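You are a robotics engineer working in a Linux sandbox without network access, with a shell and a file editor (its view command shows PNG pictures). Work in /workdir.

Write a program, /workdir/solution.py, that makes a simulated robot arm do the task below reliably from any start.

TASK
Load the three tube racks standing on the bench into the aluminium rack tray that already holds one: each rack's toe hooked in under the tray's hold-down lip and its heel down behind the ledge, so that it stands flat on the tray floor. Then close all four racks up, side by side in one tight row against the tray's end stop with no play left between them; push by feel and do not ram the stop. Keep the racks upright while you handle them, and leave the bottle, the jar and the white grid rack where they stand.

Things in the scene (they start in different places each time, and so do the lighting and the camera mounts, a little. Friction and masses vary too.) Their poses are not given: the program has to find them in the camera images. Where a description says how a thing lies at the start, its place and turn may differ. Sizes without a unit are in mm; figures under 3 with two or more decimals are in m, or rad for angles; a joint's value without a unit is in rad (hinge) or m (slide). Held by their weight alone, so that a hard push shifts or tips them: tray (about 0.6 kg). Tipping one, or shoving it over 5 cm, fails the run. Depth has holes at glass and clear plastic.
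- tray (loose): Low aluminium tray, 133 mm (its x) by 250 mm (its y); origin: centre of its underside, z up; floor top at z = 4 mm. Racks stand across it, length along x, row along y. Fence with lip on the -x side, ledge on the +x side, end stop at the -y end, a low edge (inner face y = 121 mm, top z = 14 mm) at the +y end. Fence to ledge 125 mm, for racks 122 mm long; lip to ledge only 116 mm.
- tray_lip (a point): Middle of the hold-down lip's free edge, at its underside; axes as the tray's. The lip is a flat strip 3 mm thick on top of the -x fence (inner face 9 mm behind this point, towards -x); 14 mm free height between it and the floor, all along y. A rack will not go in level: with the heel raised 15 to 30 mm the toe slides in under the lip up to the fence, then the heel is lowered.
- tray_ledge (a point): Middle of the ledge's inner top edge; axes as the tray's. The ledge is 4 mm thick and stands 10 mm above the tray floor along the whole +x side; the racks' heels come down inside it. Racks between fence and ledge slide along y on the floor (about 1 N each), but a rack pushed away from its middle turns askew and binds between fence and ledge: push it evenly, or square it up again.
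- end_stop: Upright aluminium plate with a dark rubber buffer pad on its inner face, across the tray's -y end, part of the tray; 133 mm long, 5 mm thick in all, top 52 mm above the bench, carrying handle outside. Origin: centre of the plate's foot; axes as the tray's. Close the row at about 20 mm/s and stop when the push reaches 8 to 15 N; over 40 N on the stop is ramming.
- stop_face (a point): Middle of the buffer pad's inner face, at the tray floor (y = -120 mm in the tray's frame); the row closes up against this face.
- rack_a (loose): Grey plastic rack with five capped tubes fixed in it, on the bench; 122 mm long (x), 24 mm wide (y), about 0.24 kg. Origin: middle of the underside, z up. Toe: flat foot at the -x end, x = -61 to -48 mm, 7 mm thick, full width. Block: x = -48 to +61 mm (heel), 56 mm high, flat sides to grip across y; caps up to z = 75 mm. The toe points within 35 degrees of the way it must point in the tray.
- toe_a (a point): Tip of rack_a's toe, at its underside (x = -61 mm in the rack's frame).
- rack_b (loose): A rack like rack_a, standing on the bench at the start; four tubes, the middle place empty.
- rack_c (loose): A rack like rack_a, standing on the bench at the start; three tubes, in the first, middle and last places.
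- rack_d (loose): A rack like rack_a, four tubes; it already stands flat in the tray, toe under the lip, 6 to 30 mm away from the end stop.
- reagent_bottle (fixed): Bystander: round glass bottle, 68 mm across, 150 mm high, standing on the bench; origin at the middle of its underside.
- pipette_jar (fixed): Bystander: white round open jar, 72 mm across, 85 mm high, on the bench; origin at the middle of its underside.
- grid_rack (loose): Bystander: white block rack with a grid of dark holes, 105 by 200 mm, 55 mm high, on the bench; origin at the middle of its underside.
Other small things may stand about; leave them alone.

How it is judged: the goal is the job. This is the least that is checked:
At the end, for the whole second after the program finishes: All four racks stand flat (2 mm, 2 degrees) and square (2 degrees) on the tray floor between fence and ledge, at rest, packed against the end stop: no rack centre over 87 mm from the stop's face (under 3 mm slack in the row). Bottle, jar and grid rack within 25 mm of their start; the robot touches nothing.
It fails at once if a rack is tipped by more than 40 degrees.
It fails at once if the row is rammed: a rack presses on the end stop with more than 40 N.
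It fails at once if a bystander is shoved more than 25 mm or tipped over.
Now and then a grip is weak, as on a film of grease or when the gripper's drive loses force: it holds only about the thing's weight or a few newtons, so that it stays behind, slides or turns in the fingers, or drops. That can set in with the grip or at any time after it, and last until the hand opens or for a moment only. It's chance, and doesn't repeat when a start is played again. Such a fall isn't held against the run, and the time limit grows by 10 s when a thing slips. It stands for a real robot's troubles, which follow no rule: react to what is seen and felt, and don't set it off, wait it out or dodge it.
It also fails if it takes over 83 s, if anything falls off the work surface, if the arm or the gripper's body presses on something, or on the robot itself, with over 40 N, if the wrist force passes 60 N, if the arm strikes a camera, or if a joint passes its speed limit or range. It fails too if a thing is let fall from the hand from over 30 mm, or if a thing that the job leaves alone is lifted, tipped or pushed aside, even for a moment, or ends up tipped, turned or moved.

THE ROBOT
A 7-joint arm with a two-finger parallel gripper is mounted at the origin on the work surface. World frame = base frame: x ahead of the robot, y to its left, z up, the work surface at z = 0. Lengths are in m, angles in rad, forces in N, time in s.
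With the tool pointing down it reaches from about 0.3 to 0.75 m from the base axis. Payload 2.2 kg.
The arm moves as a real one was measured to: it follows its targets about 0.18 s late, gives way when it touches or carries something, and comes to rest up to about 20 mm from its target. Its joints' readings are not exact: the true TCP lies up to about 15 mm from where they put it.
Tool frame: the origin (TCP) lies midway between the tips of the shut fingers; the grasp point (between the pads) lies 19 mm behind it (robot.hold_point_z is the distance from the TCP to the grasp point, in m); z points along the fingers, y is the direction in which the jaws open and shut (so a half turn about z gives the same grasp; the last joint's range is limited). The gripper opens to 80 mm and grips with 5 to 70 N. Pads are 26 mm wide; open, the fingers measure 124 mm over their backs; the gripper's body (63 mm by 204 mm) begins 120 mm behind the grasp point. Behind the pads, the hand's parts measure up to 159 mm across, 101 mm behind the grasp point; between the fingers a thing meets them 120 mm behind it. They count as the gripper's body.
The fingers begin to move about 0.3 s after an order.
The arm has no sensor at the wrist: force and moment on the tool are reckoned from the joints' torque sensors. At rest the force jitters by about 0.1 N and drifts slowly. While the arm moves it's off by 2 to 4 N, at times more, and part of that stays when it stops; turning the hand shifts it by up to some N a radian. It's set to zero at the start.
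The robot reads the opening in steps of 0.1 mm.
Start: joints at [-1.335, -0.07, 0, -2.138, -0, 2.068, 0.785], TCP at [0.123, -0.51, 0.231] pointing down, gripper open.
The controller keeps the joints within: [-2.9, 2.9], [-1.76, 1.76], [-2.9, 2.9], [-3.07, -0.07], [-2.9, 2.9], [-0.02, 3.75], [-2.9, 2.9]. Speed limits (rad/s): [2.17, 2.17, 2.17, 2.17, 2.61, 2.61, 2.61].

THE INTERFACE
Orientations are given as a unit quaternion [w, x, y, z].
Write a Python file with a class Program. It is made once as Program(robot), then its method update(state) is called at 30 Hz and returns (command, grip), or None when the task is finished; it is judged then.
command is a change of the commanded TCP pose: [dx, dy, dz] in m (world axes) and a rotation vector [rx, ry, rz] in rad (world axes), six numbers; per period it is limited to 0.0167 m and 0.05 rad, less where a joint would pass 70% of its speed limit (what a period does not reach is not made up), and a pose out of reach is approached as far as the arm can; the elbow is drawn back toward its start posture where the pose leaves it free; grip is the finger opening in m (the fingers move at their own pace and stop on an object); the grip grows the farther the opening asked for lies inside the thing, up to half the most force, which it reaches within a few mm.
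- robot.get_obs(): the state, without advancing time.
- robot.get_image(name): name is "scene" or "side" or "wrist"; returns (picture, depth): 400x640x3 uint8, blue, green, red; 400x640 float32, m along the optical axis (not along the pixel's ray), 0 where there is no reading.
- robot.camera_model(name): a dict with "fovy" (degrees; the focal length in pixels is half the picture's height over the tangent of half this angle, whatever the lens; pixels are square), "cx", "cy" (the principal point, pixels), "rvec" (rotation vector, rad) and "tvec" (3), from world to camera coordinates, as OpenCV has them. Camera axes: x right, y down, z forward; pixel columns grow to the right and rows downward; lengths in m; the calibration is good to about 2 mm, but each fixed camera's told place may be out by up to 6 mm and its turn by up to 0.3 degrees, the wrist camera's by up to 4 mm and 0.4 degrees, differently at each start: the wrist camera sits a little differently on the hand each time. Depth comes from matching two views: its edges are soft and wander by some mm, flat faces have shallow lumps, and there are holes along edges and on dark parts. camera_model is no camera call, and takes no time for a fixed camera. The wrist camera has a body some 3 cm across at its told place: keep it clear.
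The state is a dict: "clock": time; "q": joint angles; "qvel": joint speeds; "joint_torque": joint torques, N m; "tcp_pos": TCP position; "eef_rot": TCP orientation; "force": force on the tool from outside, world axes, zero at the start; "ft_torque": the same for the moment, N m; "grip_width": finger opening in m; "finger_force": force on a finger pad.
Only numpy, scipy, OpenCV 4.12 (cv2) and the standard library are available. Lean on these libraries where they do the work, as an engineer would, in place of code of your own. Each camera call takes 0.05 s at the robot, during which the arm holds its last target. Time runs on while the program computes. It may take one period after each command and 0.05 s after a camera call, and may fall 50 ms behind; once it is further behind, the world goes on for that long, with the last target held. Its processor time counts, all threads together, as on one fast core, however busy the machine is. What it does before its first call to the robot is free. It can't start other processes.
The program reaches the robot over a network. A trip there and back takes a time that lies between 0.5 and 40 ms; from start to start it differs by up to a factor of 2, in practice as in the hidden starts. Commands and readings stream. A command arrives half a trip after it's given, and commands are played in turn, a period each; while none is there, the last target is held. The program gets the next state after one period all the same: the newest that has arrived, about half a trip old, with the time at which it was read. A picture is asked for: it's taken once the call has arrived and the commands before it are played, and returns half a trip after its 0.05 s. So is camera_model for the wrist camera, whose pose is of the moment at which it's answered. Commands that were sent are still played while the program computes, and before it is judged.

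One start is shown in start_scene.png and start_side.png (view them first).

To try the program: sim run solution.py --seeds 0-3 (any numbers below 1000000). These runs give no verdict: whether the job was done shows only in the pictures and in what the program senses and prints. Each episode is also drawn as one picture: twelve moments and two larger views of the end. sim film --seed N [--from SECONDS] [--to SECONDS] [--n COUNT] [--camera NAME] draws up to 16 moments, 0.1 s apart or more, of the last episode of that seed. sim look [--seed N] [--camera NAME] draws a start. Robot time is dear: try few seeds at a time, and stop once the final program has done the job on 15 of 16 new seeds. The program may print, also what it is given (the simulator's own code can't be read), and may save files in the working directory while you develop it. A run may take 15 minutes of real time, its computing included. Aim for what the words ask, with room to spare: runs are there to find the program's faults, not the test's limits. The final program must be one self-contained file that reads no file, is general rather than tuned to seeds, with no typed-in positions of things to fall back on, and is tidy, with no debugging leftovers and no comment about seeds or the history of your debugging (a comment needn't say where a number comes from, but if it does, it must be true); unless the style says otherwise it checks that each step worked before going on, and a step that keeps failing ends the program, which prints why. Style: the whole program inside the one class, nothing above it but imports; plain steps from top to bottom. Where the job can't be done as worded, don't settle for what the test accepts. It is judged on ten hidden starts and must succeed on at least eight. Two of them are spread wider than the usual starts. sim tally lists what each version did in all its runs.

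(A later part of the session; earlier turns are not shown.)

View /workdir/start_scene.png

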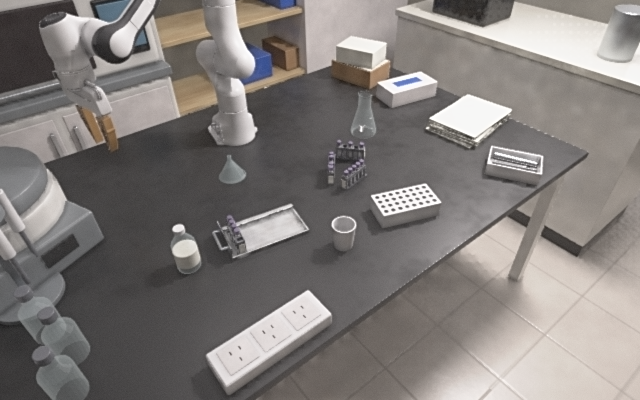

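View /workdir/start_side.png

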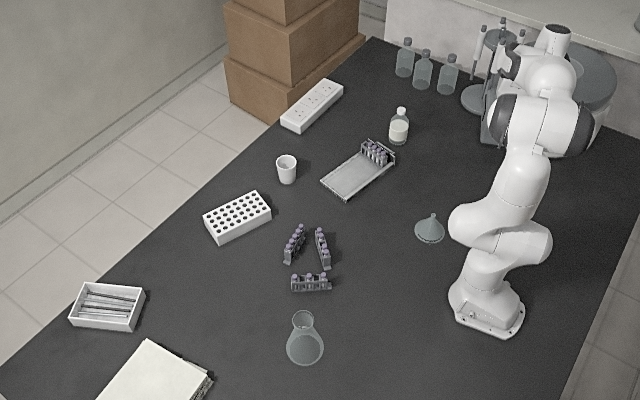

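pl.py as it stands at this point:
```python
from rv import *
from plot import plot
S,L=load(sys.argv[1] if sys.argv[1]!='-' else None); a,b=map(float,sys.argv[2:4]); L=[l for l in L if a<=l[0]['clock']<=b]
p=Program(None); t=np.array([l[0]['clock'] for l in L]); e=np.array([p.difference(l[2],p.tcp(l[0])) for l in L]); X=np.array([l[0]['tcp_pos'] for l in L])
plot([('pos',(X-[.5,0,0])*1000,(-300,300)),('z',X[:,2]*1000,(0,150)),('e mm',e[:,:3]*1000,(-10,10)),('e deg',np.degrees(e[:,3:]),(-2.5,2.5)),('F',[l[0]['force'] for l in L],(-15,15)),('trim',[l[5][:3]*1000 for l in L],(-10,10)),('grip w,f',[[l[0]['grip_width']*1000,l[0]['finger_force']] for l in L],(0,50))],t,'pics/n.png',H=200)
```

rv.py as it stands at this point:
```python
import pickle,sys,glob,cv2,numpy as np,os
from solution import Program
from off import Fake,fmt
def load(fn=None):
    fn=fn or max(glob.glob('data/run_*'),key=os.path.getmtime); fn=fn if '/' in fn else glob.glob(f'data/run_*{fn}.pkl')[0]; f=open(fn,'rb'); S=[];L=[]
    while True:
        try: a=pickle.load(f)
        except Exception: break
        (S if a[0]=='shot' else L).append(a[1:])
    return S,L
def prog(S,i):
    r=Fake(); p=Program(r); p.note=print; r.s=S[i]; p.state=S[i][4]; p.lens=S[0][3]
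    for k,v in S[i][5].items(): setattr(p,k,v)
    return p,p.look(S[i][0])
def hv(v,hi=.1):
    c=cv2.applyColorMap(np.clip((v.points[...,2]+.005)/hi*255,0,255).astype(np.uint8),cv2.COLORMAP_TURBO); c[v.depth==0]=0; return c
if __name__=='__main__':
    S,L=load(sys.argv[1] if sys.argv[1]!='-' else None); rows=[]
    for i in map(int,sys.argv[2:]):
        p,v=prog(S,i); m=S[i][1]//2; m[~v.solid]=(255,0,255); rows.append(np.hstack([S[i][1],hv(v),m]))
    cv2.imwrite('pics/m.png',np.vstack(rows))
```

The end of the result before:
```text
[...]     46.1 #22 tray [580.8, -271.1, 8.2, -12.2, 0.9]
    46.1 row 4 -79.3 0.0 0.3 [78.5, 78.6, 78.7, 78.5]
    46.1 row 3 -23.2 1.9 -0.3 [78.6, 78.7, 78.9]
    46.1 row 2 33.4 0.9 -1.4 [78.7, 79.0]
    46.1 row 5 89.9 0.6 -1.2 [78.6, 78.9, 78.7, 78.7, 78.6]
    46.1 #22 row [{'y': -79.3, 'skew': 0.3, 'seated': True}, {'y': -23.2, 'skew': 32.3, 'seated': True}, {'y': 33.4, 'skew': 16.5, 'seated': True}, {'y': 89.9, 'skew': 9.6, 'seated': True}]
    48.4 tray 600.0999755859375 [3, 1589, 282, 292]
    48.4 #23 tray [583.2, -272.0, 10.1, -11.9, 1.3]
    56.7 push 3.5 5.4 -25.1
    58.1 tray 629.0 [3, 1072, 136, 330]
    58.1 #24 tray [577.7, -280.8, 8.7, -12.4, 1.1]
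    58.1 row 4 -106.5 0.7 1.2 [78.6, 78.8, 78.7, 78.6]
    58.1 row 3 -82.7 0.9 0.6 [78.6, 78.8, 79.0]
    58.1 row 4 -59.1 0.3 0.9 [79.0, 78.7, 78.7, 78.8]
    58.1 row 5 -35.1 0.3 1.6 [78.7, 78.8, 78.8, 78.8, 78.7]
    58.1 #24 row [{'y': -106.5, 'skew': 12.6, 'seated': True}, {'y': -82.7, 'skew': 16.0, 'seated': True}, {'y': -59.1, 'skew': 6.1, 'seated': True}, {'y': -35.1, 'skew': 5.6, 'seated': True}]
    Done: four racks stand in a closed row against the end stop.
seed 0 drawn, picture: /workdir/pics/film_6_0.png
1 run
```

View /workdir/pics/film_6_0.png

```bash
cd /workdir; python3 pl.py - 40 59; python3 rv.py - 20 21 23 24
```

View /workdir/pics/n.png

View /workdir/pics/m.png

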